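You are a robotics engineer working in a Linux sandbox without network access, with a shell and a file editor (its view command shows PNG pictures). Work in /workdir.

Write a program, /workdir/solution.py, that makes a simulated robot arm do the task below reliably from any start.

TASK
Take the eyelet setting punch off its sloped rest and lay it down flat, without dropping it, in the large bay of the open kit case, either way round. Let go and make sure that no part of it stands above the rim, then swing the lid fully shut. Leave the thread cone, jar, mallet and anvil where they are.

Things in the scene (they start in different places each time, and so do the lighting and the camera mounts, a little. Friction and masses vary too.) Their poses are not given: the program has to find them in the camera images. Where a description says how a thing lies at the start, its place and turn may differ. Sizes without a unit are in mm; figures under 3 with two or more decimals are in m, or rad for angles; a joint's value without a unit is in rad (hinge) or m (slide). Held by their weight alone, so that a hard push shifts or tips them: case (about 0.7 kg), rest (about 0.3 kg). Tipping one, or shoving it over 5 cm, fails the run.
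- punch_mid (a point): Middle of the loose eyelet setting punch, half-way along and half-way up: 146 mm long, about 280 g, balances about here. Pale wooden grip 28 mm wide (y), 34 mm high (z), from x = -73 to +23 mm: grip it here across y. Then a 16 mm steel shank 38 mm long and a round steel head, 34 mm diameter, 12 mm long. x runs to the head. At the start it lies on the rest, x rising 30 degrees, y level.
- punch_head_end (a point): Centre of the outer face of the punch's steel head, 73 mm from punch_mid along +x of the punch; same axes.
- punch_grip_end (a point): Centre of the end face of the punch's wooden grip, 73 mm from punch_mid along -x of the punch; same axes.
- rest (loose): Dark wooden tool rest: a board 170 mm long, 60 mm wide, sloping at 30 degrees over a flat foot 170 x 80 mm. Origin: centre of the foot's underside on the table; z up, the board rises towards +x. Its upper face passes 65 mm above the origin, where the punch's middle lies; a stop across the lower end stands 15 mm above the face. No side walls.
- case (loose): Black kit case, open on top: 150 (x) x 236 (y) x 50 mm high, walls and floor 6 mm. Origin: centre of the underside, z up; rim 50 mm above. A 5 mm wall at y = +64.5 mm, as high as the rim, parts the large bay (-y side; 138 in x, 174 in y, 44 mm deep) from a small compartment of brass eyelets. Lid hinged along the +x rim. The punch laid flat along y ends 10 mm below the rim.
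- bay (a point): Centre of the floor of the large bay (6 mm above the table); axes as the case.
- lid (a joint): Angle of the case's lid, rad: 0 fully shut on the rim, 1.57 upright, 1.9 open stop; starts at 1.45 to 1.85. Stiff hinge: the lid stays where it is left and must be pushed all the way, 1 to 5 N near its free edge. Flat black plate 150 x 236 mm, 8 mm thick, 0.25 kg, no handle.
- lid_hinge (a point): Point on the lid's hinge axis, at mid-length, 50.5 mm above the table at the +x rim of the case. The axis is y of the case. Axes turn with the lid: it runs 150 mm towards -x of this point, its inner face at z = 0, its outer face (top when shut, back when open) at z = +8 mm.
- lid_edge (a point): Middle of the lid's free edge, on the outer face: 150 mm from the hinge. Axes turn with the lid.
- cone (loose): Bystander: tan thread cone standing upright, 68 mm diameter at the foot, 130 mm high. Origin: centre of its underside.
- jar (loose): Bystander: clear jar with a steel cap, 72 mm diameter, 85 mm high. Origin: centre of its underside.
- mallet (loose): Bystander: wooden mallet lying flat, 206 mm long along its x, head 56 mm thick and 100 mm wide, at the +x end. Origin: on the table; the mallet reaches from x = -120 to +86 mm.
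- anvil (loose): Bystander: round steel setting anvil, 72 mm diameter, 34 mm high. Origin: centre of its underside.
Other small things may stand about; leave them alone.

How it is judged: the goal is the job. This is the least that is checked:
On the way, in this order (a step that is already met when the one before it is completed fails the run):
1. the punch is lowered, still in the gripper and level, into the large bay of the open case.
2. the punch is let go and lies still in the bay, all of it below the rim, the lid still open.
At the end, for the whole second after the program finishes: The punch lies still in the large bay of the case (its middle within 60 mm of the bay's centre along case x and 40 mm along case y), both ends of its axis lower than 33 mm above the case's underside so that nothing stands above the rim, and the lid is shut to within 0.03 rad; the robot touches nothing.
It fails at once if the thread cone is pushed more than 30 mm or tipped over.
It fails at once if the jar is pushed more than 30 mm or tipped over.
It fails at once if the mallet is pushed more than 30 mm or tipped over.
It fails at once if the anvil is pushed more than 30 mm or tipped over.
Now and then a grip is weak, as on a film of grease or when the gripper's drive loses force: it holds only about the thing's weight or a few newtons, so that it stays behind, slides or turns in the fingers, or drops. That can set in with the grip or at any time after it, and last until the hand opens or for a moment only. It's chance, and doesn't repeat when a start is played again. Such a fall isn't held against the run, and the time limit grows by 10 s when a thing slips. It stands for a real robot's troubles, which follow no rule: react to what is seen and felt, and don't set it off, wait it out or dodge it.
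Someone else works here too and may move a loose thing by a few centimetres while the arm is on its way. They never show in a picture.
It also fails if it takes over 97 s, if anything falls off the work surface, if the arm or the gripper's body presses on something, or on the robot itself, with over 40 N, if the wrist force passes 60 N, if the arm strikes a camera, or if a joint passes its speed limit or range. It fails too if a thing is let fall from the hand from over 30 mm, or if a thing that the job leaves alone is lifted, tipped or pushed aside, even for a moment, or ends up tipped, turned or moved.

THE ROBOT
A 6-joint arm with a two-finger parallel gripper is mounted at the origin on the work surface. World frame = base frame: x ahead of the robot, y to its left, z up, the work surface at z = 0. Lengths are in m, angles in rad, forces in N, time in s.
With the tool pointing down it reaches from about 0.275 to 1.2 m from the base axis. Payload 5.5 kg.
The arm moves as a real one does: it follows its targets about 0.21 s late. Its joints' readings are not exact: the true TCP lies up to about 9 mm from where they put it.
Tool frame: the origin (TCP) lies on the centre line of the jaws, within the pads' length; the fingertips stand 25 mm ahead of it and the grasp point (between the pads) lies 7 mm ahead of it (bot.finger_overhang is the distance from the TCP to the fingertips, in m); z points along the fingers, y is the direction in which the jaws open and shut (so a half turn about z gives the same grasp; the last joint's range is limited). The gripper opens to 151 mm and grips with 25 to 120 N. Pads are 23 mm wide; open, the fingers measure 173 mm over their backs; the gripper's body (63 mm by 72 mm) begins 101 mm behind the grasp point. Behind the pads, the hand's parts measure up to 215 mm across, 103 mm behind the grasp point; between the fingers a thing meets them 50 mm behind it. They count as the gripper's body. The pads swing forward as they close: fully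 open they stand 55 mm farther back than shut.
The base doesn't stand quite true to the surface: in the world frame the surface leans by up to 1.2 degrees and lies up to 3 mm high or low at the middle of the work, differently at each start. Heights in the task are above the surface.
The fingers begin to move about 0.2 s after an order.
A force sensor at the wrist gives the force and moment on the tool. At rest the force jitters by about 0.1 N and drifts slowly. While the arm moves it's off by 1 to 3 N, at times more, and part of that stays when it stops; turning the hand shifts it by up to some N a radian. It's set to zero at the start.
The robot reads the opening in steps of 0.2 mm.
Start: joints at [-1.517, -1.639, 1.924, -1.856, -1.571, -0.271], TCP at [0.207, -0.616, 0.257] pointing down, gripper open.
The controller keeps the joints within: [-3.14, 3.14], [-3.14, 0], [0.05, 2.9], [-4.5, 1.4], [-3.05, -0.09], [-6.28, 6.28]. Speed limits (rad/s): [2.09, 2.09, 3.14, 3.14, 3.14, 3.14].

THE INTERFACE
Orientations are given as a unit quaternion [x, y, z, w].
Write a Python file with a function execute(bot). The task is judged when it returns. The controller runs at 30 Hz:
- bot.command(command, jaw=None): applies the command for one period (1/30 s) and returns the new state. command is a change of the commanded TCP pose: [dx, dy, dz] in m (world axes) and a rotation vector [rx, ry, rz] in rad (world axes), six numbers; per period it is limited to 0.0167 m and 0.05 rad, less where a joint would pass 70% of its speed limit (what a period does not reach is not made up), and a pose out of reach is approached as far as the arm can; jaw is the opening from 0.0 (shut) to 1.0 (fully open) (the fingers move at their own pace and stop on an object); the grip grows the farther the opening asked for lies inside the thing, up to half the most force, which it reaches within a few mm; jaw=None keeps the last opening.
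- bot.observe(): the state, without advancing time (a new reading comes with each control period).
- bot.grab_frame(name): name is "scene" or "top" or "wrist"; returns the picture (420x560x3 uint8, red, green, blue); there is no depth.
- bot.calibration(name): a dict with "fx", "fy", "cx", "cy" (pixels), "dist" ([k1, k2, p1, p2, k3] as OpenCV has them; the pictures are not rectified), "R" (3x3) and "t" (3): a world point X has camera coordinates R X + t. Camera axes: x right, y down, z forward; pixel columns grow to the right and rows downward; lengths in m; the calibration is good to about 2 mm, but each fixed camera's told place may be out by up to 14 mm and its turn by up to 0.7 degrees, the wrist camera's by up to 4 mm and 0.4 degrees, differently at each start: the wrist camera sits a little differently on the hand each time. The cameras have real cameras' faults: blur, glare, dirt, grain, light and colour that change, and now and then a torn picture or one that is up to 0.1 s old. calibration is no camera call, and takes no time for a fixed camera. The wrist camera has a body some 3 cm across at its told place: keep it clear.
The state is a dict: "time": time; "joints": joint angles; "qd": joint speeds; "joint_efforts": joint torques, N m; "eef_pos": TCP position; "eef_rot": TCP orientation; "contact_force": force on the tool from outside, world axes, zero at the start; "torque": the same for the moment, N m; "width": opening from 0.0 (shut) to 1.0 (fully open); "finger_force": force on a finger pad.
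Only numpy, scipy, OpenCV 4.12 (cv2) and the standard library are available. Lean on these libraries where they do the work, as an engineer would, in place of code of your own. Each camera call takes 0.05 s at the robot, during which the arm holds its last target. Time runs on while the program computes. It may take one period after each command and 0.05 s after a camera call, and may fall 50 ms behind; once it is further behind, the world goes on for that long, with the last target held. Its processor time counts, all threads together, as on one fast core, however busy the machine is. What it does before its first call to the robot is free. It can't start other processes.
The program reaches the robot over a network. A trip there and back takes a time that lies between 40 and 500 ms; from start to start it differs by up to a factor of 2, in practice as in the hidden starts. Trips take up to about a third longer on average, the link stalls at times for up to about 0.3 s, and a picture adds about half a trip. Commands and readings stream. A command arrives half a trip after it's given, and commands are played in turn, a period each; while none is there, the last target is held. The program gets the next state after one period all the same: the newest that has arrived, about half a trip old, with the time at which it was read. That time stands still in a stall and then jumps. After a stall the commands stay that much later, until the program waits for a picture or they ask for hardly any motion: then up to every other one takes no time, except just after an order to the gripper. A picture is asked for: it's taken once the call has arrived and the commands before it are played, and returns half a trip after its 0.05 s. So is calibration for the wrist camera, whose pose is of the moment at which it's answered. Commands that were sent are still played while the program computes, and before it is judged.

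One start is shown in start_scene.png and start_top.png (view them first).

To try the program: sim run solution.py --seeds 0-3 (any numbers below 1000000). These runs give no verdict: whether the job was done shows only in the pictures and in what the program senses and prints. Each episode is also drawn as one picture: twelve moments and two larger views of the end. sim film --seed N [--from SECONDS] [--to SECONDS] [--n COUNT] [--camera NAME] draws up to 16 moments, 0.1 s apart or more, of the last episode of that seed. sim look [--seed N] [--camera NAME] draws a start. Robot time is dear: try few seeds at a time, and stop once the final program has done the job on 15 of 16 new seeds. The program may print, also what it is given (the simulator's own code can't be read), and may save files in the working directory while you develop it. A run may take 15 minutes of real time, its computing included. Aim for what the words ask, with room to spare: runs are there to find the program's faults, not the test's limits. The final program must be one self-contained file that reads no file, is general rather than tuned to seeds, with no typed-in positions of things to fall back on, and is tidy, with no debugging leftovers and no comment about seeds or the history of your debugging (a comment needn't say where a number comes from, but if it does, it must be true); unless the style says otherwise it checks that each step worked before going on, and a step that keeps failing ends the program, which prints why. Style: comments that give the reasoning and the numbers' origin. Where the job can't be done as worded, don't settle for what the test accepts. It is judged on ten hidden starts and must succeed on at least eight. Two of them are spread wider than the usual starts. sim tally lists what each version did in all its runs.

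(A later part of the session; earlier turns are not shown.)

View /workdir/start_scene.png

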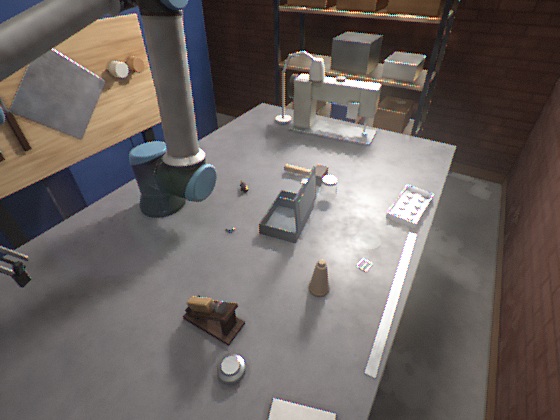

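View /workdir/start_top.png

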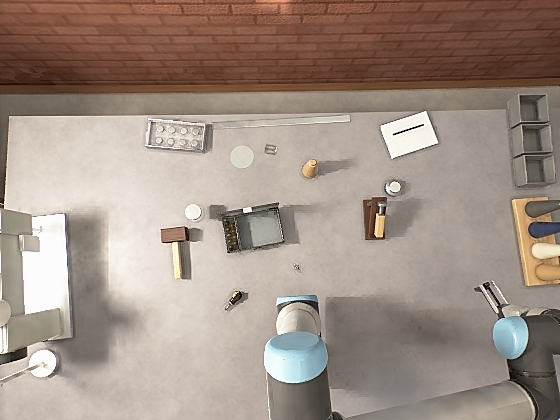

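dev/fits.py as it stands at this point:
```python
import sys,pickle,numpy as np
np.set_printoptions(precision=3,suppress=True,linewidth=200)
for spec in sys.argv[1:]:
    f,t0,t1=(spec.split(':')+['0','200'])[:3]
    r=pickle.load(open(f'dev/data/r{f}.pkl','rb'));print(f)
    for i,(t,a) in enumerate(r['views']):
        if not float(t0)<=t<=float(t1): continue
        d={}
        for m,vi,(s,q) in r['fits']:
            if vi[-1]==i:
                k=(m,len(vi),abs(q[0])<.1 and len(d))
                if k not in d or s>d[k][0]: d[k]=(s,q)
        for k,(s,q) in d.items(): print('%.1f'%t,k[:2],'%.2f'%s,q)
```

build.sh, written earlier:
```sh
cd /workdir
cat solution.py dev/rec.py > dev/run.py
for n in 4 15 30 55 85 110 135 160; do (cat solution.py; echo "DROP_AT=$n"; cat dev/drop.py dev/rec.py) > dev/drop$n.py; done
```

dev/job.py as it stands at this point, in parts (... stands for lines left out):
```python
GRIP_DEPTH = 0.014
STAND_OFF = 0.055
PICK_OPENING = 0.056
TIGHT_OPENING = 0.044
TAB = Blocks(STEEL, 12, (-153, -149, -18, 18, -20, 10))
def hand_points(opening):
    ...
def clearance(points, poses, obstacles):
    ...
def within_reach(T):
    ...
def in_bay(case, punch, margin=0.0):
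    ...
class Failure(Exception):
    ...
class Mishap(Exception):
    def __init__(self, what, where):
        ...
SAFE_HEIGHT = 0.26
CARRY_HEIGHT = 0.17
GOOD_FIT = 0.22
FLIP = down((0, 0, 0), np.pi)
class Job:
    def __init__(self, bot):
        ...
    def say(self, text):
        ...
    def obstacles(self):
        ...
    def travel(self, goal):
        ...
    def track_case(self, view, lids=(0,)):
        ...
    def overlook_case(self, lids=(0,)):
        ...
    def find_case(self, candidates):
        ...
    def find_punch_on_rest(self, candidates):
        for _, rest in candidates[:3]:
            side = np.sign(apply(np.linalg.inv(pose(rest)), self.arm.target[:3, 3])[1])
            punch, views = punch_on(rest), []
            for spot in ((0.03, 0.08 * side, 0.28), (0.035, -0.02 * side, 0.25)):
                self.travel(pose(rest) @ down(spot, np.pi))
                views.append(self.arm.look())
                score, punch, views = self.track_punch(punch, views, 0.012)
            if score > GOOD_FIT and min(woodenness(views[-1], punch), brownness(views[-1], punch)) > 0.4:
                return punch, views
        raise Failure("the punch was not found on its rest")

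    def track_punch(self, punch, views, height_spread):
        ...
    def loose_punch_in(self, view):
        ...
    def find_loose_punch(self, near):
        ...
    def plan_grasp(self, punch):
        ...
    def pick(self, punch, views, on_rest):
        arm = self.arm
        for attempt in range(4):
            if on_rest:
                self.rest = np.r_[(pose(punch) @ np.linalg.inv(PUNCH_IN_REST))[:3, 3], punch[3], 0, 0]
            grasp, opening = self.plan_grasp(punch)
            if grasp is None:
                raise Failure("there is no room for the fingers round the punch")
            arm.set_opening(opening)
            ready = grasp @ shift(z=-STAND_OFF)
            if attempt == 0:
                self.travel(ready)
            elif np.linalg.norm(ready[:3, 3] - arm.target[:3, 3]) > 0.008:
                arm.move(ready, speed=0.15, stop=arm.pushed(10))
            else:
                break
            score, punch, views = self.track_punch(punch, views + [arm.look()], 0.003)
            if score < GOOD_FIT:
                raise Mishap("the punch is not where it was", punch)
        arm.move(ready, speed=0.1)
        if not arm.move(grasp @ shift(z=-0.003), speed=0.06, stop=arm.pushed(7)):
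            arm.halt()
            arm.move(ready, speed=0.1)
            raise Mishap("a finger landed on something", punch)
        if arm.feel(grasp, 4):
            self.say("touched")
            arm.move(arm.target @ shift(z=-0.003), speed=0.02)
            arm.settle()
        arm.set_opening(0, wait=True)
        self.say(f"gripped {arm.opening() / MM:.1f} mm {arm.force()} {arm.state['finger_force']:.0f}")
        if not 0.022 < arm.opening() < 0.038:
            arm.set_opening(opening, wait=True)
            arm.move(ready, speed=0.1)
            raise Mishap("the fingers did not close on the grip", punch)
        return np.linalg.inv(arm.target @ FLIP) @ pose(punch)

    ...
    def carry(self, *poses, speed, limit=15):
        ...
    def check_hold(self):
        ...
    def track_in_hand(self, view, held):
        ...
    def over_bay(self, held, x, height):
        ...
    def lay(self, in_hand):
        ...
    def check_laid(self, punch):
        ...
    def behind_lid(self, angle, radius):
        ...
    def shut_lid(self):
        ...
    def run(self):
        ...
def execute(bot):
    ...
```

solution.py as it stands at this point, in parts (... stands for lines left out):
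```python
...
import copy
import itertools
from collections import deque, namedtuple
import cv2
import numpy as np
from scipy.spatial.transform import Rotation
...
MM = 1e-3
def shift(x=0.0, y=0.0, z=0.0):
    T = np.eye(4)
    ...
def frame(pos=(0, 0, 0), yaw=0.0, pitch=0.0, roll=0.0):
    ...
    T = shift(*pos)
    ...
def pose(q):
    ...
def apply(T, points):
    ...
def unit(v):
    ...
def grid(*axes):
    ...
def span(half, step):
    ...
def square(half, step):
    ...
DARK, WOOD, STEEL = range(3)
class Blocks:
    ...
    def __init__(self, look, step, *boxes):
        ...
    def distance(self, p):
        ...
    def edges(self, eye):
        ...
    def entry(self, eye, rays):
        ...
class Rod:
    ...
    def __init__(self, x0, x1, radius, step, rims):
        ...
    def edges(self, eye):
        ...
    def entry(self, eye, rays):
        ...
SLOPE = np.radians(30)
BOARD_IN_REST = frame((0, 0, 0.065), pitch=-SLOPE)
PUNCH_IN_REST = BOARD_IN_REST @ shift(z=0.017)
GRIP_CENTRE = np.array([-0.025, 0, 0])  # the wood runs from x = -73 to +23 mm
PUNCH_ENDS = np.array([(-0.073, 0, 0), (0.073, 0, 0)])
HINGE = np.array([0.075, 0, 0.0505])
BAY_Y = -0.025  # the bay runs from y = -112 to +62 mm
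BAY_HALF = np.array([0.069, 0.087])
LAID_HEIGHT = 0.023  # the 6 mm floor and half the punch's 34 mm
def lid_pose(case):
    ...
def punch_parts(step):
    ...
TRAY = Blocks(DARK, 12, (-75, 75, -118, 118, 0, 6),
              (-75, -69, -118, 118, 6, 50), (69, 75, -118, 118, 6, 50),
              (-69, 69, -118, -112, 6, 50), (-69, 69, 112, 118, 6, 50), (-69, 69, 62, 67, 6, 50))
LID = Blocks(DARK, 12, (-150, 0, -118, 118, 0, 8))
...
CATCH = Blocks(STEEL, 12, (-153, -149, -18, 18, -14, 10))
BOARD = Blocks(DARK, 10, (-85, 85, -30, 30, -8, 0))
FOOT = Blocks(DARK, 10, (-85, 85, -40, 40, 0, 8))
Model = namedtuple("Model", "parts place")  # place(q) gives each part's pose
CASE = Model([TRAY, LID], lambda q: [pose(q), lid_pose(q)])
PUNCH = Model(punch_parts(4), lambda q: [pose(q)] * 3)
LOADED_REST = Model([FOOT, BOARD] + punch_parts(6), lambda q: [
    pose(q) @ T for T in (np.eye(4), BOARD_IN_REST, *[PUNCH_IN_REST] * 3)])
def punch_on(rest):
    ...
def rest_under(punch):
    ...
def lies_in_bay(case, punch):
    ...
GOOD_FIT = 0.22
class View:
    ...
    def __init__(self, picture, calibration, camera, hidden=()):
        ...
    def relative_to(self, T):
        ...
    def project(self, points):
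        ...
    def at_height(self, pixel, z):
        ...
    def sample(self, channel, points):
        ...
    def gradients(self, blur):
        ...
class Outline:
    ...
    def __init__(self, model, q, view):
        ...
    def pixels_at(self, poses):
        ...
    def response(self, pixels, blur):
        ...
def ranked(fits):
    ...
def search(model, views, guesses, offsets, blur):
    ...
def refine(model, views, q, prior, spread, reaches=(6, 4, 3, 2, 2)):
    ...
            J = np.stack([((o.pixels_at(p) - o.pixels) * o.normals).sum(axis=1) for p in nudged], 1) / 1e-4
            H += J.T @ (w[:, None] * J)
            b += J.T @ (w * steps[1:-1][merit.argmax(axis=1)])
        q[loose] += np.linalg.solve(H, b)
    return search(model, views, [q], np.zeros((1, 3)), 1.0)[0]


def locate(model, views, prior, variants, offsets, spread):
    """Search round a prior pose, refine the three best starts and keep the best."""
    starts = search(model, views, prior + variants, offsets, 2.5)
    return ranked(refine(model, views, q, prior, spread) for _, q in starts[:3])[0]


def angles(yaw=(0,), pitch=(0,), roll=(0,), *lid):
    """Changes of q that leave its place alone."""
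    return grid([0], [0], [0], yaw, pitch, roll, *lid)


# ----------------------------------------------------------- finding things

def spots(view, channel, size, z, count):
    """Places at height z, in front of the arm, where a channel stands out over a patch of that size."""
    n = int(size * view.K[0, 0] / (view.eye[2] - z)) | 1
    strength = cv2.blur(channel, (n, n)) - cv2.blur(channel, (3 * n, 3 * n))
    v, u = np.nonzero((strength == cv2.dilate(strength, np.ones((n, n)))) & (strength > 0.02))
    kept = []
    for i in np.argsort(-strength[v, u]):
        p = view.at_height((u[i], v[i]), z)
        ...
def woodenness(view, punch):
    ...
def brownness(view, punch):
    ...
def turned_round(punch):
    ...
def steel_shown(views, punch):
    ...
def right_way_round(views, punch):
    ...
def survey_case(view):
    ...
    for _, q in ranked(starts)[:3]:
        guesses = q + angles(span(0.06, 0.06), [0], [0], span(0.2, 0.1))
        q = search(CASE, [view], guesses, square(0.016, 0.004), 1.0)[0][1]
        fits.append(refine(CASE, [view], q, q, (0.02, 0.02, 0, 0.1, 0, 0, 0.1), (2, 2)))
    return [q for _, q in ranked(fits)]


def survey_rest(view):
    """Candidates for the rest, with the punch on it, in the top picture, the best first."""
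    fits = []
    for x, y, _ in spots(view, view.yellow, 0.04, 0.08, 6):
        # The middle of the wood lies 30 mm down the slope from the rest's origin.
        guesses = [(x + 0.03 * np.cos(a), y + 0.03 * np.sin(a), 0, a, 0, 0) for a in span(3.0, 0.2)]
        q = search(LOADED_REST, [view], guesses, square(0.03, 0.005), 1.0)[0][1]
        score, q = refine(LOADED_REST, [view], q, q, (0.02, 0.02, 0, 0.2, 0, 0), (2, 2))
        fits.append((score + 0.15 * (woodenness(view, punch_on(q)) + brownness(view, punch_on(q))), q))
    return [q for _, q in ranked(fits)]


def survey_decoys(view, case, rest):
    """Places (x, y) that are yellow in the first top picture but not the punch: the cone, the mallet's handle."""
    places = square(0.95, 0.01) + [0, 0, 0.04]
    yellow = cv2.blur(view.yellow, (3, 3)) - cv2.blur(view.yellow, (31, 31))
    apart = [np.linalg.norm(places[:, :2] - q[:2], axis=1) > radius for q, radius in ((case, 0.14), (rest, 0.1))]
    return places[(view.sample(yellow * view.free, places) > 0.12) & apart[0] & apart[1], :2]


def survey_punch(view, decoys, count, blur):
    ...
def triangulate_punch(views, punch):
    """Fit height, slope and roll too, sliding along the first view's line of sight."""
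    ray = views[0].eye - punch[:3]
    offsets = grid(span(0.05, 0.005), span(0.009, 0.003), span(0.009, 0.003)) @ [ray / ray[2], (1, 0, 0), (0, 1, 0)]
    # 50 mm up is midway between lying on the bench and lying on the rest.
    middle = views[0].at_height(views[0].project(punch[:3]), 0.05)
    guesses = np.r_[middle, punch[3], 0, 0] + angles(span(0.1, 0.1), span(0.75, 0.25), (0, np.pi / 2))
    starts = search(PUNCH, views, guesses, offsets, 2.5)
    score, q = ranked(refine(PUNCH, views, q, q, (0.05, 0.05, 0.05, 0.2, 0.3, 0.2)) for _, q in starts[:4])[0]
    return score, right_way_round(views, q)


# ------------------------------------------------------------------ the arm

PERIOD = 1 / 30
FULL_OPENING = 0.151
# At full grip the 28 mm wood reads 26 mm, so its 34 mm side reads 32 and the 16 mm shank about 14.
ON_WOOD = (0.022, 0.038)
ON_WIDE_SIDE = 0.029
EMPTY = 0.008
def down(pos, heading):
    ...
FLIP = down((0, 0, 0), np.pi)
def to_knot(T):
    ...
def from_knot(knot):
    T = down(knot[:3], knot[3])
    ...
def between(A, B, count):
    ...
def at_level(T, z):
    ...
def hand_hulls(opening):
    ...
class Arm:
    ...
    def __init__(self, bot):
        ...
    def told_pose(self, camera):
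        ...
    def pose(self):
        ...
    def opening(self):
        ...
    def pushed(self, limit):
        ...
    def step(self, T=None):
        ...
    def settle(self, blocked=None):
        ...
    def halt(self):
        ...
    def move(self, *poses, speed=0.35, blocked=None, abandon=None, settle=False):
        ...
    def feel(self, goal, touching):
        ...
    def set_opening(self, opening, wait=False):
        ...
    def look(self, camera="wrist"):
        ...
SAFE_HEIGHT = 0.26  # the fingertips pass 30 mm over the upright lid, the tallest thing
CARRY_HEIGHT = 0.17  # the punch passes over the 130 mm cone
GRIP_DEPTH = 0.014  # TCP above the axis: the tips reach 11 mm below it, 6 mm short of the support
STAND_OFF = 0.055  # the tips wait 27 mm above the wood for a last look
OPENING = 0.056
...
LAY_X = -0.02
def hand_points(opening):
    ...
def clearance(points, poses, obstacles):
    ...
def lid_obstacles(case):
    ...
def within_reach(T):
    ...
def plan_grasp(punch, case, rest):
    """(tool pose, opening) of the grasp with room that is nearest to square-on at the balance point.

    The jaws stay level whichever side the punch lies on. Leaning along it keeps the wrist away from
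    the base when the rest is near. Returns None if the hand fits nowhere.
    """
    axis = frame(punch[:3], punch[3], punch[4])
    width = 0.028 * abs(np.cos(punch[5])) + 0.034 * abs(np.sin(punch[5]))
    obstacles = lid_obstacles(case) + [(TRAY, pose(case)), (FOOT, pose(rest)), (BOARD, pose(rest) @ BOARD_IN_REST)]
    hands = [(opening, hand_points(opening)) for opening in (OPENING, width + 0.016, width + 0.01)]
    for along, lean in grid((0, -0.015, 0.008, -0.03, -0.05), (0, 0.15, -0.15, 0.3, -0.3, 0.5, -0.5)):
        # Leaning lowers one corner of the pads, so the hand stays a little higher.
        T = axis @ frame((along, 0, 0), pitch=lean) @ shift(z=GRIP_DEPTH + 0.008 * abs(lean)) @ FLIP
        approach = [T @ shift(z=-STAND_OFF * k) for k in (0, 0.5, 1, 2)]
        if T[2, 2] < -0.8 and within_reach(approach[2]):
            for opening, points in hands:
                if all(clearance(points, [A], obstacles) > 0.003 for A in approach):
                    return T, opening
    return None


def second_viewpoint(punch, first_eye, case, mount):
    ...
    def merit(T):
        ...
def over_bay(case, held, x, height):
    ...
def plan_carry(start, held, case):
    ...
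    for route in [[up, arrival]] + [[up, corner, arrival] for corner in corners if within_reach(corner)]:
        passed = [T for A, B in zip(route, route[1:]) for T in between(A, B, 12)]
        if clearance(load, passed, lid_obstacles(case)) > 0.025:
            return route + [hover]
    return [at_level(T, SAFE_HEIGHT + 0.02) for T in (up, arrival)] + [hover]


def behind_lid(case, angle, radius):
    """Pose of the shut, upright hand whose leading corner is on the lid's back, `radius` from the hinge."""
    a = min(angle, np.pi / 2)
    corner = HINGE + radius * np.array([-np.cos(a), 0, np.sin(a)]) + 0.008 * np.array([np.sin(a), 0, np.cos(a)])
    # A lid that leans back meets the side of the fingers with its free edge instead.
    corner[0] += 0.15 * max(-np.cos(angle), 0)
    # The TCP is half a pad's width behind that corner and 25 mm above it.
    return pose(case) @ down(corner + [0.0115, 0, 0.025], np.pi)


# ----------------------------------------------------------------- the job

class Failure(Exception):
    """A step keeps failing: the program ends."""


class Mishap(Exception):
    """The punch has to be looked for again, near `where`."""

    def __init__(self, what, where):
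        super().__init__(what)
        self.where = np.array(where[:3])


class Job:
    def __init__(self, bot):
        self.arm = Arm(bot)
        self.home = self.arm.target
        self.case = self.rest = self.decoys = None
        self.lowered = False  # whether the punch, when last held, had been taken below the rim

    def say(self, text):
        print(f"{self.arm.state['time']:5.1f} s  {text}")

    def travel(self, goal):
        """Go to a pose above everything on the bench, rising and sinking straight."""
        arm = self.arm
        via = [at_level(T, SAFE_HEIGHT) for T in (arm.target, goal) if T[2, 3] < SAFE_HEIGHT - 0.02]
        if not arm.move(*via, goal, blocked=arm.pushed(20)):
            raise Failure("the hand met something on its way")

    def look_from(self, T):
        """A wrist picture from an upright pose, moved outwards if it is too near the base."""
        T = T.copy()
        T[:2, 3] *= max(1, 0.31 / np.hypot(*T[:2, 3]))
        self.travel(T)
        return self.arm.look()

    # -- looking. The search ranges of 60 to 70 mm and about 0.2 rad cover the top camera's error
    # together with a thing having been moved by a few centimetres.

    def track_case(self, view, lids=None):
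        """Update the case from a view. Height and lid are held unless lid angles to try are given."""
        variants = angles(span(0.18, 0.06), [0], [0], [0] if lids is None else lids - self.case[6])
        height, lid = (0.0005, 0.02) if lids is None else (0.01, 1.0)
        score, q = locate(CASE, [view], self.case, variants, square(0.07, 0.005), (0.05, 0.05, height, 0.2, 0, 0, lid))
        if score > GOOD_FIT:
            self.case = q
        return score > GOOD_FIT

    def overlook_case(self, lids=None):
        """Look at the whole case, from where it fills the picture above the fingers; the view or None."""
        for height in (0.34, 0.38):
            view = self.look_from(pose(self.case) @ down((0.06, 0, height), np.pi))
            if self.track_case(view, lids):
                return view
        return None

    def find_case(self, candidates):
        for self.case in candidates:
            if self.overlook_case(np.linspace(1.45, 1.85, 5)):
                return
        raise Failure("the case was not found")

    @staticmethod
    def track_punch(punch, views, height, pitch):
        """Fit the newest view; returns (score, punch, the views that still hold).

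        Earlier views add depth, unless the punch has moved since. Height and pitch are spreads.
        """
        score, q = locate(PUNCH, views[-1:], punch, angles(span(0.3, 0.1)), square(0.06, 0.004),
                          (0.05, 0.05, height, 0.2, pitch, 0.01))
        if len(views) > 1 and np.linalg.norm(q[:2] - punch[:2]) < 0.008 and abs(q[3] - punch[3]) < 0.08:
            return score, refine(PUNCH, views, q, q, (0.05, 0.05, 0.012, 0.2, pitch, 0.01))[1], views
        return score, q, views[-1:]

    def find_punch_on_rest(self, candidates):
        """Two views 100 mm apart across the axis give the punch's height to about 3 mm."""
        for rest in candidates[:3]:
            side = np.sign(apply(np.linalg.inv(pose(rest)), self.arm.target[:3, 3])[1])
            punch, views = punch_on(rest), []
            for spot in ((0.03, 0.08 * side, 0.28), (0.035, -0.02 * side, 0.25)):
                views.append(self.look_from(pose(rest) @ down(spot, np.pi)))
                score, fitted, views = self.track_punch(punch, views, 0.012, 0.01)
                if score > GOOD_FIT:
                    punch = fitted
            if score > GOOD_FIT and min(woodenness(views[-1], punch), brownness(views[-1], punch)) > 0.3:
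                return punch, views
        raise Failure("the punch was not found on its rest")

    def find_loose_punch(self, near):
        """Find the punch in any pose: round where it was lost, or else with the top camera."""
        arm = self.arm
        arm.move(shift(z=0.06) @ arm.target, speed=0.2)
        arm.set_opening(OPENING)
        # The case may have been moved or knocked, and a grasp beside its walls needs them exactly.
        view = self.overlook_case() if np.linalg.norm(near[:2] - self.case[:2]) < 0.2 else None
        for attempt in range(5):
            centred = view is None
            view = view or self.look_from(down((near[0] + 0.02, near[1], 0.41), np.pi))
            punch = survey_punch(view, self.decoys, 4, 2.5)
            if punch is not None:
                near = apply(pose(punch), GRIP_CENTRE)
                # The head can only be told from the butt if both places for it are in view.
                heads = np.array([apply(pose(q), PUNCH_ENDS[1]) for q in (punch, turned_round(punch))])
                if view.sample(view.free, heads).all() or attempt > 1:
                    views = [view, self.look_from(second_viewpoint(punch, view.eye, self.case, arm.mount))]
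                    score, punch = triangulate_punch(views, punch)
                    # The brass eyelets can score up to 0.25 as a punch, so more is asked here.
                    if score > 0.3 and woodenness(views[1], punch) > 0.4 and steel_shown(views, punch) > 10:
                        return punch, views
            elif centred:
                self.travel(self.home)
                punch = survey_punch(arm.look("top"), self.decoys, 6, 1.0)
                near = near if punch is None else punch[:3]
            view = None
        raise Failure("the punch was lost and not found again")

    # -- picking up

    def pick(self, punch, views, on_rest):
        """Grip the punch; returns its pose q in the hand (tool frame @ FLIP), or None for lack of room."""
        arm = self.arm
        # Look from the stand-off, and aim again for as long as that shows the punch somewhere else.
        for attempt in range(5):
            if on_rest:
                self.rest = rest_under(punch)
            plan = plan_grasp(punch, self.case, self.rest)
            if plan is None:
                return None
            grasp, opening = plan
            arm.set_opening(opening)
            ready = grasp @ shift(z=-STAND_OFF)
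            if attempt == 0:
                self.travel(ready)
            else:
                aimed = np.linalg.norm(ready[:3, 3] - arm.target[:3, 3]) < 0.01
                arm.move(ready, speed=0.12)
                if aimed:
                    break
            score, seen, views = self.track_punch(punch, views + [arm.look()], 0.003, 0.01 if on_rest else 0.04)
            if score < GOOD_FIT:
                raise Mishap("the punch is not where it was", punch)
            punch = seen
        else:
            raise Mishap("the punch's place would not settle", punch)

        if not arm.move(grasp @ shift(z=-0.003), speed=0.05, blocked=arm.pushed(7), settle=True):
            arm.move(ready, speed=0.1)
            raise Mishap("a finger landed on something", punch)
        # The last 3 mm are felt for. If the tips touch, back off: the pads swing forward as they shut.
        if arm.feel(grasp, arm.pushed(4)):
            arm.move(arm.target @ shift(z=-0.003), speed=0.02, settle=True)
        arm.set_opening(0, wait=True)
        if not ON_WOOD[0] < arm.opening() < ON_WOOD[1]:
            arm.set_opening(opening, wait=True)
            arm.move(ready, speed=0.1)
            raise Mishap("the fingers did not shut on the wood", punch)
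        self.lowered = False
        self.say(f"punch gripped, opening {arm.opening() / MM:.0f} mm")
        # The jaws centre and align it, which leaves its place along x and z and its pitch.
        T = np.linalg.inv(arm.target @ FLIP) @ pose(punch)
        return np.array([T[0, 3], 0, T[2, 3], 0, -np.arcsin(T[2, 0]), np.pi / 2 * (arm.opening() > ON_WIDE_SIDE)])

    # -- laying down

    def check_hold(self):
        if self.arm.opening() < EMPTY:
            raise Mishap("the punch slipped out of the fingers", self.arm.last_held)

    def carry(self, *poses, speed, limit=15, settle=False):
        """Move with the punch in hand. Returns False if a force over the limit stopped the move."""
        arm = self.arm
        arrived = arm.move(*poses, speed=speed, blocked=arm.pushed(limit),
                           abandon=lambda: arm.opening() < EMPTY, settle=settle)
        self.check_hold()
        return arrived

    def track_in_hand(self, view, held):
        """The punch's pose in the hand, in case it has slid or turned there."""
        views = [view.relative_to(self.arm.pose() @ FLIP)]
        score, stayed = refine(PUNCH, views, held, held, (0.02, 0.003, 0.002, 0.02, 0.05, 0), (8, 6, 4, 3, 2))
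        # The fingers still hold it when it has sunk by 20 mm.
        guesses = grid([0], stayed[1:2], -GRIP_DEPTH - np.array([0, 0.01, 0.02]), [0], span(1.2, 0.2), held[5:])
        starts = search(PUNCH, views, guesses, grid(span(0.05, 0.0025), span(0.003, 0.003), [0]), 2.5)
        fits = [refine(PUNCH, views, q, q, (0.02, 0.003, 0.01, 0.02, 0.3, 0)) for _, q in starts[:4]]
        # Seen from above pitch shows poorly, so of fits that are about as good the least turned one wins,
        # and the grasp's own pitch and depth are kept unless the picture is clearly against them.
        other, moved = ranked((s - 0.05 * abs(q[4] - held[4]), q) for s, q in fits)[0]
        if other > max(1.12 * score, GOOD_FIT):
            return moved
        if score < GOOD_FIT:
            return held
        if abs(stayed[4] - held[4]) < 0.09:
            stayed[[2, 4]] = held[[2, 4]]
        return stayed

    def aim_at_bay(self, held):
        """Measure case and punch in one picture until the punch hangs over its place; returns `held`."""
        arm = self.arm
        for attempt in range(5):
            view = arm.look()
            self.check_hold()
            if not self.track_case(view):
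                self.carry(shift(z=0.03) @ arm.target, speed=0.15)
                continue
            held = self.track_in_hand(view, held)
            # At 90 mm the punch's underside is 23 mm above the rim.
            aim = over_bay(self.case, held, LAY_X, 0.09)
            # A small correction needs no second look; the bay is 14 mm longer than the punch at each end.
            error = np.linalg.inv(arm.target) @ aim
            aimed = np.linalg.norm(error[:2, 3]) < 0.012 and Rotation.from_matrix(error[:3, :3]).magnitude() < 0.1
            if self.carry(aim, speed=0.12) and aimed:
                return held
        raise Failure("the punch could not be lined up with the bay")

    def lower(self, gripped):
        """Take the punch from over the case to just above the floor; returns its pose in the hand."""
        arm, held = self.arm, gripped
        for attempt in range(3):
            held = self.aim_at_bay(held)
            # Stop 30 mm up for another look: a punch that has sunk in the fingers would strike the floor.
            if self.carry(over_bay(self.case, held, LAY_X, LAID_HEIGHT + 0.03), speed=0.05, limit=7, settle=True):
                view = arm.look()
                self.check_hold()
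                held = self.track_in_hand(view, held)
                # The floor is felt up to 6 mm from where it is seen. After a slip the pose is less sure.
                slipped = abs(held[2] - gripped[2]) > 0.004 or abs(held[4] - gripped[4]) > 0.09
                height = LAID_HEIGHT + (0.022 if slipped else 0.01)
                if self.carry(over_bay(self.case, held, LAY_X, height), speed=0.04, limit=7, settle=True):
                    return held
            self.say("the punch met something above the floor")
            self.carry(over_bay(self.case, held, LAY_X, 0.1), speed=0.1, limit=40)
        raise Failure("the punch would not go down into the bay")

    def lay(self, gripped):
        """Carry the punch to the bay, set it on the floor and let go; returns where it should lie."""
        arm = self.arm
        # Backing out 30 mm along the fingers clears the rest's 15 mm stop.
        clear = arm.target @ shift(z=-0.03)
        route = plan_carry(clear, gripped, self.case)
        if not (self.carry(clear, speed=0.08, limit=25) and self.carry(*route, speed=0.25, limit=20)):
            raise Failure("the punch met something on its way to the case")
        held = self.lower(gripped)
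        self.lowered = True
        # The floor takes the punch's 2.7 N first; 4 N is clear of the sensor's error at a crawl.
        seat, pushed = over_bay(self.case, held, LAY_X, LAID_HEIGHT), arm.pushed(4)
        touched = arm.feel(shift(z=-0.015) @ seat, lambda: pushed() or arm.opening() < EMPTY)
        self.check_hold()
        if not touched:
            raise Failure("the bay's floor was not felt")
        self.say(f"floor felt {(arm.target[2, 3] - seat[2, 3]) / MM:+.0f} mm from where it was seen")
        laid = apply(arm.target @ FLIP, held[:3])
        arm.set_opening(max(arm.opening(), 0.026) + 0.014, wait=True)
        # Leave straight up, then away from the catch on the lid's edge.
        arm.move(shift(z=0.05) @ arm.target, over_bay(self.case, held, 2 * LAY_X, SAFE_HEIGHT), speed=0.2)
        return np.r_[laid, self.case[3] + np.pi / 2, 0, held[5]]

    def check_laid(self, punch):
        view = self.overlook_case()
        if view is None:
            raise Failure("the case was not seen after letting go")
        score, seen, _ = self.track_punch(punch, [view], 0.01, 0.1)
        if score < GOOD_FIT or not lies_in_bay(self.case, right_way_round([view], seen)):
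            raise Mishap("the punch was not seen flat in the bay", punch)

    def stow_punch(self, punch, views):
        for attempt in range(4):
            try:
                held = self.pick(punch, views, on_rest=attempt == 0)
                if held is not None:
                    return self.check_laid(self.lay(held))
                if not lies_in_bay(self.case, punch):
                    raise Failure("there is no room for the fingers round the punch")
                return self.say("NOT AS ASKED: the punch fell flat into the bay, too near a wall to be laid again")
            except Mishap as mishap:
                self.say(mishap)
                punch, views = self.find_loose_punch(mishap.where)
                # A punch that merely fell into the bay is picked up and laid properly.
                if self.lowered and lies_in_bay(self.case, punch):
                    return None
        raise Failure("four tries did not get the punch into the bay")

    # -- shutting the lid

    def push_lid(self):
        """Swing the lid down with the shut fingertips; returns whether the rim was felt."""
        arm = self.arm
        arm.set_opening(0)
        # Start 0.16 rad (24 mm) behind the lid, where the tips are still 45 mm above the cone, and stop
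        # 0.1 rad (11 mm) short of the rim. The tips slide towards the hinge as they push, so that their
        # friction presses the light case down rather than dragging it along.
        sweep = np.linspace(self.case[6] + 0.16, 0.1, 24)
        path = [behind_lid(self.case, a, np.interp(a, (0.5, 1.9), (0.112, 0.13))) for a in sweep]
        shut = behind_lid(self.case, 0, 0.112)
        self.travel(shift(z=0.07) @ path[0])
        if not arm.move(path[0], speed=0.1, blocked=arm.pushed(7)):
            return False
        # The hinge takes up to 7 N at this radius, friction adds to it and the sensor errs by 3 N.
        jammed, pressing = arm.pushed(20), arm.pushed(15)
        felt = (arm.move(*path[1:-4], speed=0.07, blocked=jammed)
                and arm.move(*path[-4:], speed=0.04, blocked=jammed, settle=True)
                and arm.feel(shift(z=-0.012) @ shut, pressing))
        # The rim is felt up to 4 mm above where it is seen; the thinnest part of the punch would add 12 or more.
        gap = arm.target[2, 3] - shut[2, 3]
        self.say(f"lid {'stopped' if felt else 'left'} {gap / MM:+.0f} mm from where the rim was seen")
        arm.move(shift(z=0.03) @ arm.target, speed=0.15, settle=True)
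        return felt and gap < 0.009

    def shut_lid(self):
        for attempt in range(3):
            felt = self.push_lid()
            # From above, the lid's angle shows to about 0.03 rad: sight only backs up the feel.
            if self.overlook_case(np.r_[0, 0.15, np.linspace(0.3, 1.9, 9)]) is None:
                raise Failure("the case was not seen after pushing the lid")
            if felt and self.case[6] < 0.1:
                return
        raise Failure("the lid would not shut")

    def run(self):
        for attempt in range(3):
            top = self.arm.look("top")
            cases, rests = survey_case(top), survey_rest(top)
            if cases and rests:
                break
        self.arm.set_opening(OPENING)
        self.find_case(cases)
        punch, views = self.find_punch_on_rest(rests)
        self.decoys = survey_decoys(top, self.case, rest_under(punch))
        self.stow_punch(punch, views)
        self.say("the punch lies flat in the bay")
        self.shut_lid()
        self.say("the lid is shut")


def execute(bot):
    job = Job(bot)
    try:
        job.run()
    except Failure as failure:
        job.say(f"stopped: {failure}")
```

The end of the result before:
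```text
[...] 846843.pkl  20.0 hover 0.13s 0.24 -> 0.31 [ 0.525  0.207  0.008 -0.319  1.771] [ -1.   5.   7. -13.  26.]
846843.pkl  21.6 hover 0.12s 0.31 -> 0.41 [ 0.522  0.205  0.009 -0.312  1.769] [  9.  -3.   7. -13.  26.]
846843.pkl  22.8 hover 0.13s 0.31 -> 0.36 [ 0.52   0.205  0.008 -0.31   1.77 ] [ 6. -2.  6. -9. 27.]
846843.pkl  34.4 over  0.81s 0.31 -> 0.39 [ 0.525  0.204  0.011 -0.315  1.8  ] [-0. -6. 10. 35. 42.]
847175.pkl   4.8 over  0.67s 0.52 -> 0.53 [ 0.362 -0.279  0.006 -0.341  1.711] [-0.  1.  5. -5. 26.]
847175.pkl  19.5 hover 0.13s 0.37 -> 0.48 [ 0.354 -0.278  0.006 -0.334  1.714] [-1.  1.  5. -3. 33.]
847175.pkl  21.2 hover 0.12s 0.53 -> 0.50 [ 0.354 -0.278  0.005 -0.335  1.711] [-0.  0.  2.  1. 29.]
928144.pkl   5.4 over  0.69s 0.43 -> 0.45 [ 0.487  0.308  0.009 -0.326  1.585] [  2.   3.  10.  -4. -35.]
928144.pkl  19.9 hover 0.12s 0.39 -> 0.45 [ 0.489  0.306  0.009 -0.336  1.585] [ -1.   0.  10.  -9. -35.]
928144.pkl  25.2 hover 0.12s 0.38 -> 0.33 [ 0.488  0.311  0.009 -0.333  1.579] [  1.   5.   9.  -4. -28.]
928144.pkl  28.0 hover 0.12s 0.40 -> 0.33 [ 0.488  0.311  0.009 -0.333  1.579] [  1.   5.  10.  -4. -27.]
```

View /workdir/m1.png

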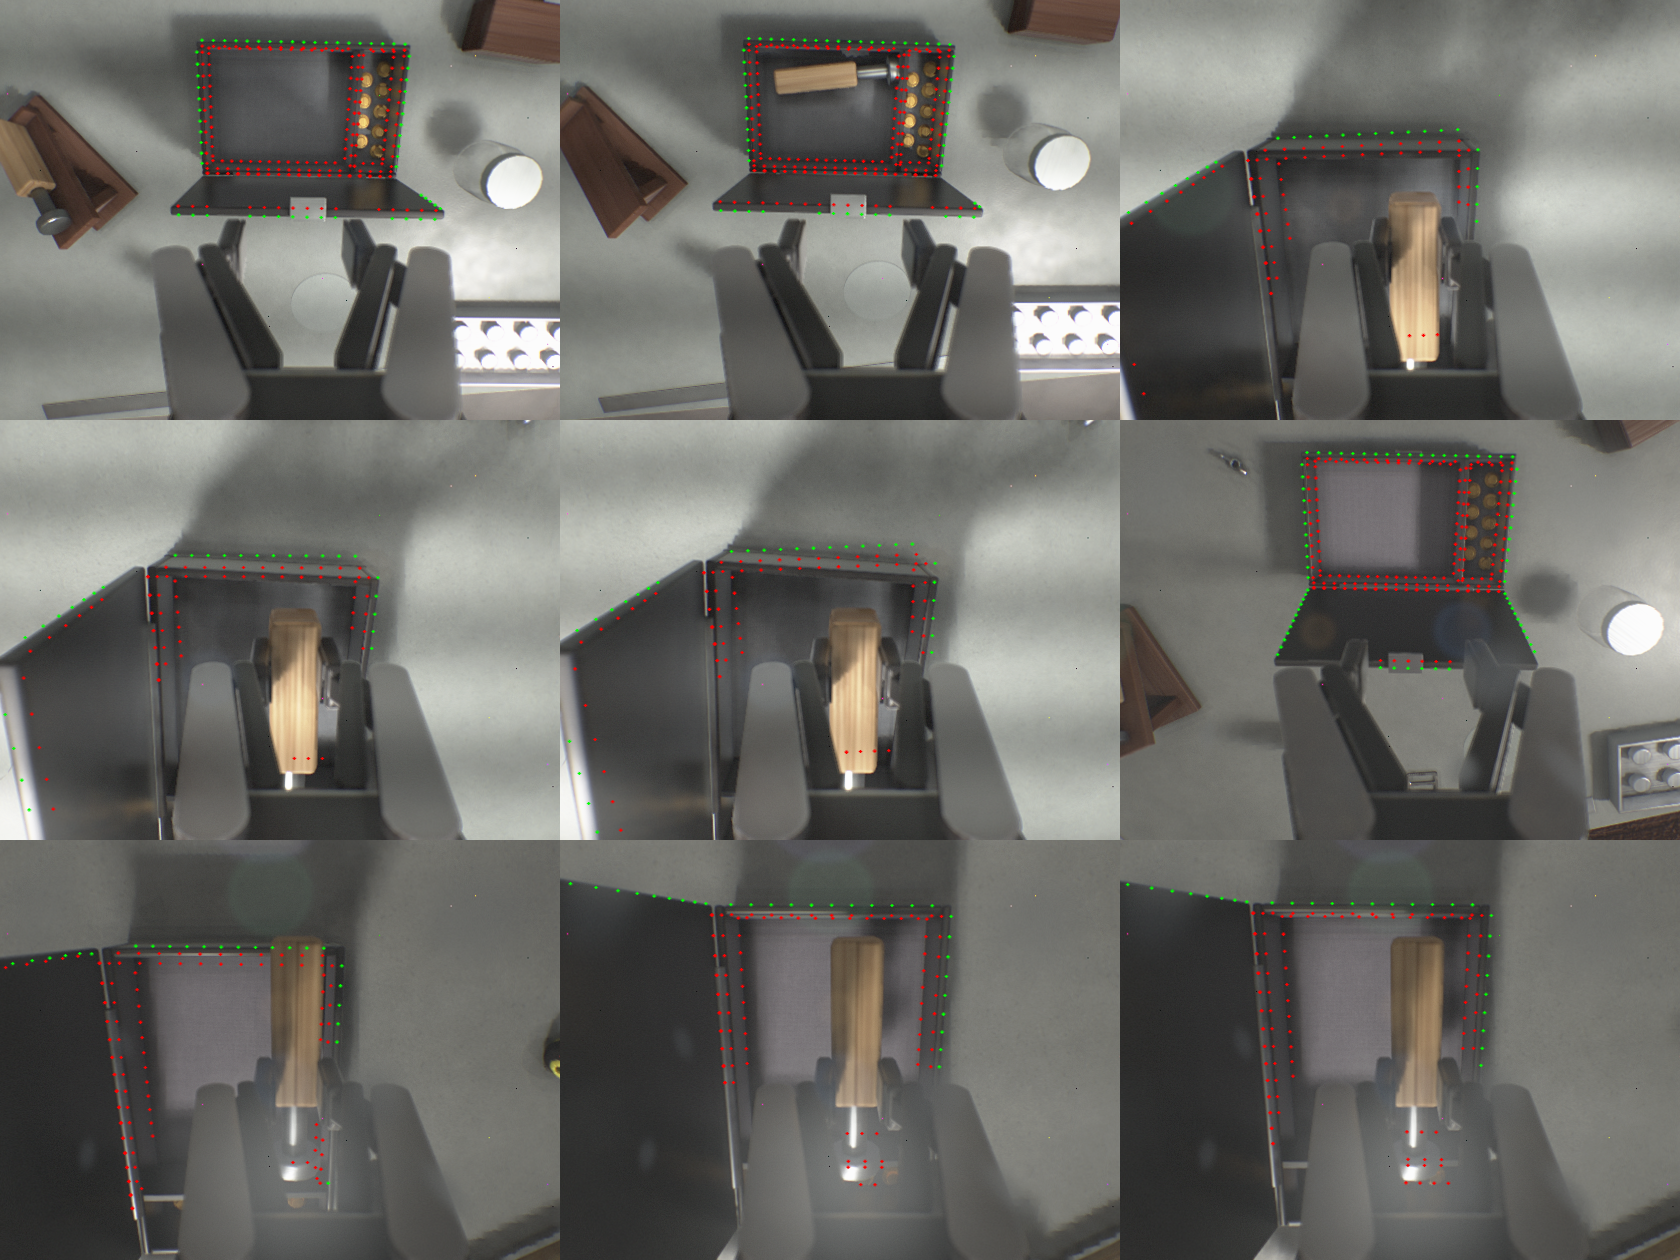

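```bash
cd /workdir; python3 - <<'E'
s=open('solution.py').read()
def rep(a,b):
    global s
    assert s.count(a)==1,a
    s=s.replace(a,b)
def cut(a,b,new):
    global s
    i=s.index(a);j=s.index(b,i);s=s[:i]+new+s[j:]
cut("def locate(","def angles(","")
rep('''def survey_rest(''','''def fit_case(view, prior, lids, height_spread, lid_spread):
    """(score, q) of the case in a wrist view, near the prior.

    Its thin walls make many parallel edges, and so false fits a wall's thickness apart. That is why
    the coarse search is followed by a fine one before the edges are matched.
    """
    guesses = np.r_[prior[:6], 0] + angles(span(0.18, 0.06), [0], [0], lids)
    nudges = angles(span(0.03, 0.03), [0], [0], span(min(lid_spread, 0.04), 0.04))
    offsets = grid(span(0.01, 0.002), span(0.01, 0.002), span(min(height_spread, 0.005), 0.005))
    spread = (0.05, 0.05, height_spread, 0.2, 0, 0, lid_spread)
    fits = []
    for _, q in search(CASE, [view], guesses, square(0.07, 0.005), 2.5)[:4]:
        q = search(CASE, [view], q + nudges, offsets, 1.2)[0][1]
        fits.append(refine(CASE, [view], q, prior, spread, (3, 2, 2)))
    return ranked(fits)[0]


def survey_rest(''')
rep('''    score, q = ranked(refine(PUNCH, views, q, q, (0.05, 0.05, 0.05, 0.2, 0.3, 0.2)) for _, q in starts[:4])[0]
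    return score, right_way_round(views, q)
''','''    score, q = ranked(refine(PUNCH, views, q, q, (0.05, 0.05, 0.05, 0.2, 0.3, 0.2)) for _, q in starts[:4])[0]
    q = right_way_round(views, q)
    # The slope is good to only about 0.1 rad, so a punch that is low and nearly level is taken to lie
    # on a face. On its 28 mm side the 34 mm head lifts that end by 3 mm in 140.
    if q[2] < 0.042 and abs(q[4]) < 0.18:
        on_side = abs(np.sin(q[5])) > 0.7
        q[4:] = -0.022 * on_side, np.pi / 2 * on_side
        score, q = refine(PUNCH, views, q, q, (0.05, 0.05, 0.05, 0.2, 0, 0))
    return score, q
''')
cut("    def track_case(","    def overlook_case",'''    def track_case(self, view, lids=None):
        """Update the case from a view. Height and lid are held unless lid angles to try are given."""
        freedom = (self.case[6:], 0.002, 0.015) if lids is None else (lids, 0.01, 1.0)
        score, q = fit_case(view, self.case, *freedom)
        if score > GOOD_FIT:
            self.case = q
        return score > GOOD_FIT

''')
cut("    @staticmethod","    def find_punch_on_rest","")
rep('''def survey_decoys(''','''def track_punch(punch, views, height_spread, pitch_spread=0.01):
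    """Fit the newest view near the last pose; returns (score, punch, the views that still hold).

    Earlier views add depth, unless the punch has moved since.
    """
    starts = search(PUNCH, views[-1:], punch + angles(span(0.3, 0.1)), square(0.06, 0.004), 2.5)
    spread = [0.05, 0.05, height_spread, 0.2, pitch_spread, 0.01]
    score, q = ranked(refine(PUNCH, views[-1:], q, punch, spread) for _, q in starts[:3])[0]
    if len(views) > 1 and np.linalg.norm(q[:2] - punch[:2]) < 0.008 and abs(q[3] - punch[3]) < 0.08:
        spread[2] = 0.012
        return score, refine(PUNCH, views, q, q, spread)[1], views
    return score, q, views[-1:]


def survey_decoys(''')
rep("self.track_punch(punch, views, 0.012, 0.01)","track_punch(punch, views, 0.012)")
rep("self.track_punch(punch, views + [arm.look()], 0.003, 0.01 if on_rest else 0.04)","track_punch(punch, views + [arm.look()], 0.003)")
rep("self.track_punch(punch, [view], 0.01, 0.1)","track_punch(punch, [view], 0.01, 0.1)")
rep('''    # -- looking. The search ranges of 60 to 70 mm and about 0.2 rad cover the top camera's error
    # together with a thing having been moved by a few centimetres.
''','''    # -- looking
''')
rep('''# ----------------------------------------------------------- finding things
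''','''# ----------------------------------------------------------- finding things
# In wrist views the search ranges of 60 to 70 mm and 0.2 to 0.3 rad cover the top camera's error
# together with a thing having been moved by a few centimetres.
''')
rep("(0, -0.015, 0.008, -0.03, -0.05)","(0, -0.015, 0.008, -0.03)")
rep("grasp @ shift(z=-0.003), speed=0.05","grasp @ shift(z=-0.005), speed=0.05")
rep("The last 3 mm are felt for.","The last 5 mm are felt for.")
rep('''        # The fingers still hold it when it has sunk by 20 mm.
        guesses = grid([0], stayed[1:2], -GRIP_DEPTH - np.array([0, 0.01, 0.02]), [0], span(1.2, 0.2), held[5:])''','''        # It is between the fingers until it has sunk by 28 mm.
        guesses = grid([0], stayed[1:2], -GRIP_DEPTH - np.linspace(0, 0.028, 4), [0], span(1.0, 0.2), held[5:])''')
rep("s - 0.05 * abs(q[4] - held[4])","s - 0.08 * abs(q[4] - held[4])")
rep("for _, q in starts[:4]]\n        # Seen","for _, q in starts[:6]]\n        # Seen")
cut("    def lower(self","        laid = apply",'''    def enter_bay(self, held):
        """Take the punch from over the case to between the bay's walls; returns its pose in the hand."""
        for attempt in range(3):
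            held = self.aim_at_bay(held)
            # 28 mm over the floor: as far as the punch could have sunk in the fingers meanwhile.
            if self.carry(over_bay(self.case, held, LAY_X, LAID_HEIGHT + 0.028), speed=0.05, limit=7, settle=True):
                view = self.arm.look()
                self.check_hold()
                return self.track_in_hand(view, held)
            self.say("the punch met something above the floor")
            self.carry(over_bay(self.case, held, LAY_X, 0.1), speed=0.1, limit=40)
        raise Failure("the punch would not go down into the bay")

    def lay(self, gripped, from_rest):
        """Carry the punch to the bay, set it on the floor and let go; returns where it should lie."""
        arm = self.arm
        # Backing out 30 mm along the fingers clears the rest's 15 mm stop.
        clear = arm.target @ shift(z=-0.03)
        route = plan_carry(clear, gripped, self.case)
        if not (self.carry(clear, speed=0.08, limit=25) and self.carry(*route, speed=0.25, limit=20)):
            raise Failure("the punch met something on its way to the case")
        held = self.enter_bay(gripped)

        # The floor is felt up to 8 mm from where it is seen, so the last 11 mm are crept. After a slip,
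        # or a grasp from anywhere but the rest, the punch's pose in the hand is less sure.
        slipped = abs(held[2] - gripped[2]) > 0.004 or abs(held[4] - gripped[4]) > 0.09
        margin = 0.024 if slipped else 0.011 if from_rest else 0.016
        seat = over_bay(self.case, held, LAY_X, LAID_HEIGHT)
        touched = not self.carry(shift(z=margin) @ seat, speed=0.04, limit=7, settle=True)
        self.lowered = True
        # The floor takes the punch's 2.7 N first; 4 N is clear of the sensor's error at a crawl.
        pushed = arm.pushed(4)
        touched = touched or arm.feel(shift(z=-0.02) @ seat, lambda: pushed() or arm.opening() < EMPTY)
        self.check_hold()
        if not touched:
            raise Failure("the bay's floor was not felt")
        self.say(f"floor felt {(arm.target[2, 3] - seat[2, 3]) / MM:+.0f} mm from where it was seen")
''')
rep('''                held = self.pick(punch, views, on_rest=attempt == 0)
                if held is not None:
                    return self.check_laid(self.lay(held))
''','''                on_rest = attempt == 0
                held = self.pick(punch, views, on_rest)
                if held is not None:
                    return self.check_laid(self.lay(held, on_rest))
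''')
cut("def behind_lid(","# ----------------------------------------------------------------- the job",'''def astride_lid(case, angle):
    """Pose of the hand, in line with the lid, whose pads take 34 mm of its free edge beside the catch."""
    in_lid = np.array([[0, 0, 1, -0.141], [-1, 0, 0, -0.045], [0, -1, 0, 0.004], [0, 0, 0, 1]])
    return lid_pose(np.r_[case[:6], angle]) @ in_lid


def behind_lid(case, angle, radius):
    """Pose of the shut, upright hand whose leading corner is on the lid's back, `radius` from the hinge."""
    corner = apply(frame(HINGE, pitch=angle), (-radius, 0, 0.008))
    # The TCP is half a pad's width behind that corner and 25 mm above it.
    return pose(case) @ down(corner + [0.0115, 0, 0.025], np.pi)


''')
cut("    # -- shutting the lid","    def run(self)",'''    # -- shutting the lid
    # A push on an upright lid can slide the whole case instead: it has been seen to slide at 3 N, and
    # the hinge may need 5. So the lid is first pinched and turned, which needs no grip on the bench.
    # From about 1.2 rad on, a push presses the case down more than it drags it along.

    def turn_lid(self):
        """Pinch the lid's edge and turn it about its hinge until it leans well over the case."""
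        arm = self.arm
        # At 46 mm open the lid may be 19 mm off either way, and the tips stay 25 mm above the cone.
        arm.set_opening(0.046)
        pinch = astride_lid(self.case, self.case[6])
        ready = pinch @ shift(z=-0.055)
        self.travel(ready)
        if not arm.move(pinch, speed=0.07, blocked=arm.pushed(7), settle=True):
            arm.move(ready, speed=0.1)
            return
        strained = arm.pushed(25)
        # Asking for 3 mm less than the lid's 8 gives a firm grip; the hinge needs 25 N over the pads' length.
        arm.set_opening(0.005, wait=True)
        # Leaning with the lid takes the wrist towards the base, which may limit the turn.
        end = next((a for a in (1.1, 1.15, 1.2) if within_reach(astride_lid(self.case, a) @ shift(z=-0.05))), 1.25)
        # Rising by 2 mm on the way keeps an error in the hinge's place from jamming the case on the bench.
        arc = [shift(z=0.002 * k) @ astride_lid(self.case, self.case[6] + k * (end - self.case[6]))
               for k in np.linspace(0, 1, 13)[1:]]
        arm.move(*arc, speed=0.05, blocked=strained, settle=True)
        arm.set_opening(0.036, wait=True)
        arm.move(arm.target @ shift(z=-0.05), speed=0.15)
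        self.case[6] = end

    def push_lid(self):
        """Swing the lid down with the shut fingertips; returns whether the rim was felt."""
        arm = self.arm
        arm.set_opening(0)
        # Start 0.16 rad (21 mm) behind the lid and stop 0.1 rad (11 mm) short of the rim. The tips slide
        # towards the hinge as they push, so that their friction holds the case back and down.
        sweep = np.linspace(self.case[6] + 0.16, 0.1, 20)
        path = [behind_lid(self.case, a, np.interp(a, (0.5, 1.4), (0.112, 0.134))) for a in sweep]
        shut = behind_lid(self.case, 0, 0.112)
        self.travel(shift(z=0.05) @ path[0])
        if not arm.move(path[0], speed=0.1, blocked=arm.pushed(7)):
            return False
        # The hinge takes up to 7 N at this radius, friction adds to it and the sensor errs by 3 N.
        jammed, pressing = arm.pushed(20), arm.pushed(15)
        felt = (arm.move(*path[1:-4], speed=0.08, blocked=jammed)
                and arm.move(*path[-4:], speed=0.04, blocked=jammed, settle=True)
                and arm.feel(shift(z=-0.016) @ shut, pressing))
        # The rim is felt up to about 5 mm above where it is seen; the shank lying on it would add 12.
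        gap = arm.target[2, 3] - shut[2, 3]
        self.say(f"lid {'stopped' if felt else 'left'} {gap / MM:+.0f} mm from where the rim was seen")
        arm.move(shift(z=0.03) @ arm.target, speed=0.15, settle=True)
        self.case[6] = 0
        return felt and gap < 0.009

    def shut_lid(self):
        for attempt in range(5):
            felt = self.turn_lid() if self.case[6] > 1.35 else self.push_lid()
            if self.overlook_case(np.r_[self.case[6], np.linspace(0.1, 1.9, 10)]) is None:
                raise Failure("the case was not seen after moving the lid")
            self.say(f"lid seen at {self.case[6]:.2f} rad")
            # From above the lid's angle shows to only about 0.04 rad, so sight just backs up the feel.
            if felt and self.case[6] < 0.1:
                return
        raise Failure("the lid would not shut")

''')
open('solution.py','w').write(s)
E
sh dev/build.sh; sim run dev/run.py --seeds 18;  sim run dev/run.py --seeds 24; python3 dev/fits.py 846843
```

```text
seed 18: ran (59.12 s, 3.31 s of it while the program computed)
  peaks (forces smoothed over 0.04 s; joint_speed as a share of its limit): {'wrist_N': 34.45, 'joint_speed': 0.55}; upsets: ['case was moved 35 mm at 19.2 s']
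  printed:
     16.4 s  punch gripped, opening 26 mm
     29.9 s  floor felt -6 mm from where it was seen
     35.0 s  the punch lies flat in the bay
     45.6 s  lid seen at 0.08 rad
     54.2 s  lid stopped -7 mm from where the rim was seen
     57.2 s  lid seen at 0.02 rad
     57.2 s  the lid is shut
    REC /workdir/dev/data/r846843.pkl
seed 18 drawn, picture: /workdir/pics/film_21_18.png
1 run
seed 24: ran (65.1 s, 3.32 s of it while the program computed)
  peaks (forces smoothed over 0.04 s; joint_speed as a share of its limit): {'wrist_N': 28.66, 'joint_speed': 0.53}; upsets: ['case was moved 35 mm at 19.6 s']
  printed:
     17.1 s  punch gripped, opening 26 mm
     31.8 s  floor felt -7 mm from where it was seen
     36.9 s  the punch lies flat in the bay
     51.2 s  lid seen at 1.21 rad
     60.0 s  lid stopped +0 mm from where the rim was seen
     63.1 s  lid seen at -0.02 rad
     63.1 s  the lid is shut
    REC /workdir/dev/data/r238458.pkl
seed 24 drawn, picture: /workdir/pics/film_22_24.png
1 run
846843
0.5 ('CASE', 1) 0.41 [ 0.485  0.189  0.    -0.293  0.     0.     1.818]
0.5 ('LOADED_REST', 1) 0.48 [ 0.576 -0.222  0.     0.161  0.     0.   ]
5.5 ('CASE', 1) 0.39 [ 0.495  0.187  0.006 -0.315  0.     0.     1.771]
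8.2 ('PUNCH', 1) 0.55 [ 0.576 -0.237  0.079  0.133 -0.522 -0.003]
9.9 ('PUNCH', 1) 0.56 [ 0.576 -0.236  0.083  0.142 -0.523 -0.004]
9.9 ('PUNCH', 2) 0.57 [ 0.575 -0.236  0.084  0.14  -0.526 -0.008]
12.1 ('PUNCH', 1) 0.48 [ 0.574 -0.238  0.087  0.145 -0.527 -0.008]
12.1 ('PUNCH', 3) 0.52 [ 0.576 -0.236  0.084  0.14  -0.528 -0.007]
20.7 ('CASE', 1) 0.32 [ 0.517  0.202  0.006 -0.28   0.     0.     1.771]
20.7 ('PUNCH', 1) 0.39 [ 0.     0.    -0.014  0.006 -0.     0.   ]
20.7 ('PUNCH', 1) 0.41 [-0.001  0.    -0.009  0.006 -0.008  0.   ]
20.7 ('PUNCH', 1) 0.40 [-0.001  0.    -0.009  0.004 -0.031  0.   ]
20.7 ('PUNCH', 1) 0.42 [-0.     0.    -0.011  0.001  0.049  0.   ]
20.7 ('PUNCH', 1) 0.38 [ 0.     0.    -0.01   0.005 -0.086  0.   ]
20.7 ('PUNCH', 1) 0.31 [-0.001  0.    -0.04   0.004  0.602  0.   ]
20.7 ('PUNCH', 1) 0.32 [ 0.004  0.001 -0.016  0.006  0.33   0.   ]
22.3 ('CASE', 1) 0.41 [ 0.521  0.204  0.006 -0.312  0.     0.     1.771]
22.3 ('PUNCH', 1) 0.42 [ 0.     0.001 -0.014  0.009 -0.     0.   ]
22.3 ('PUNCH', 1) 0.46 [-0.002  0.    -0.007  0.005 -0.071  0.   ]
22.3 ('PUNCH', 1) 0.43 [-0.001  0.    -0.01   0.005  0.005  0.   ]
22.3 ('PUNCH', 1) 0.41 [ 0.001  0.    -0.01   0.008 -0.176  0.   ]
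22.3 ('PUNCH', 1) 0.43 [ 0.     0.    -0.011  0.004  0.053  0.   ]
22.3 ('PUNCH', 1) 0.42 [ 0.     0.    -0.013  0.005  0.058  0.   ]
22.3 ('PUNCH', 1) 0.34 [-0.005  0.    -0.04   0.003  0.607  0.   ]
24.4 ('PUNCH', 1) 0.42 [ 0.     0.001 -0.014  0.009 -0.     0.   ]
24.4 ('PUNCH', 1) 0.43 [-0.001  0.    -0.008  0.005 -0.035  0.   ]
24.4 ('PUNCH', 1) 0.43 [-0.001  0.    -0.009  0.007  0.001  0.   ]
24.4 ('PUNCH', 1) 0.42 [-0.001  0.    -0.009  0.004 -0.063  0.   ]
24.4 ('PUNCH', 1) 0.43 [-0.     0.    -0.011  0.006  0.038  0.   ]
24.4 ('PUNCH', 1) 0.37 [-0.     0.001 -0.014  0.008  0.055  0.   ]
24.4 ('PUNCH', 1) 0.34 [-0.005  0.    -0.04   0.003  0.602  0.   ]
35.0 ('CASE', 1) 0.38 [ 0.526  0.202  0.006 -0.307  0.     0.     1.1  ]
35.0 ('PUNCH', 1) 0.59 [ 0.497  0.185  0.025  1.272 -0.023 -0.   ]
45.6 ('CASE', 1) 0.35 [ 0.517  0.205 -0.005 -0.302  0.     0.     0.   ]
57.2 ('CASE', 1) 0.39 [ 0.517  0.206 -0.008 -0.309  0.     0.     0.02 ]
```

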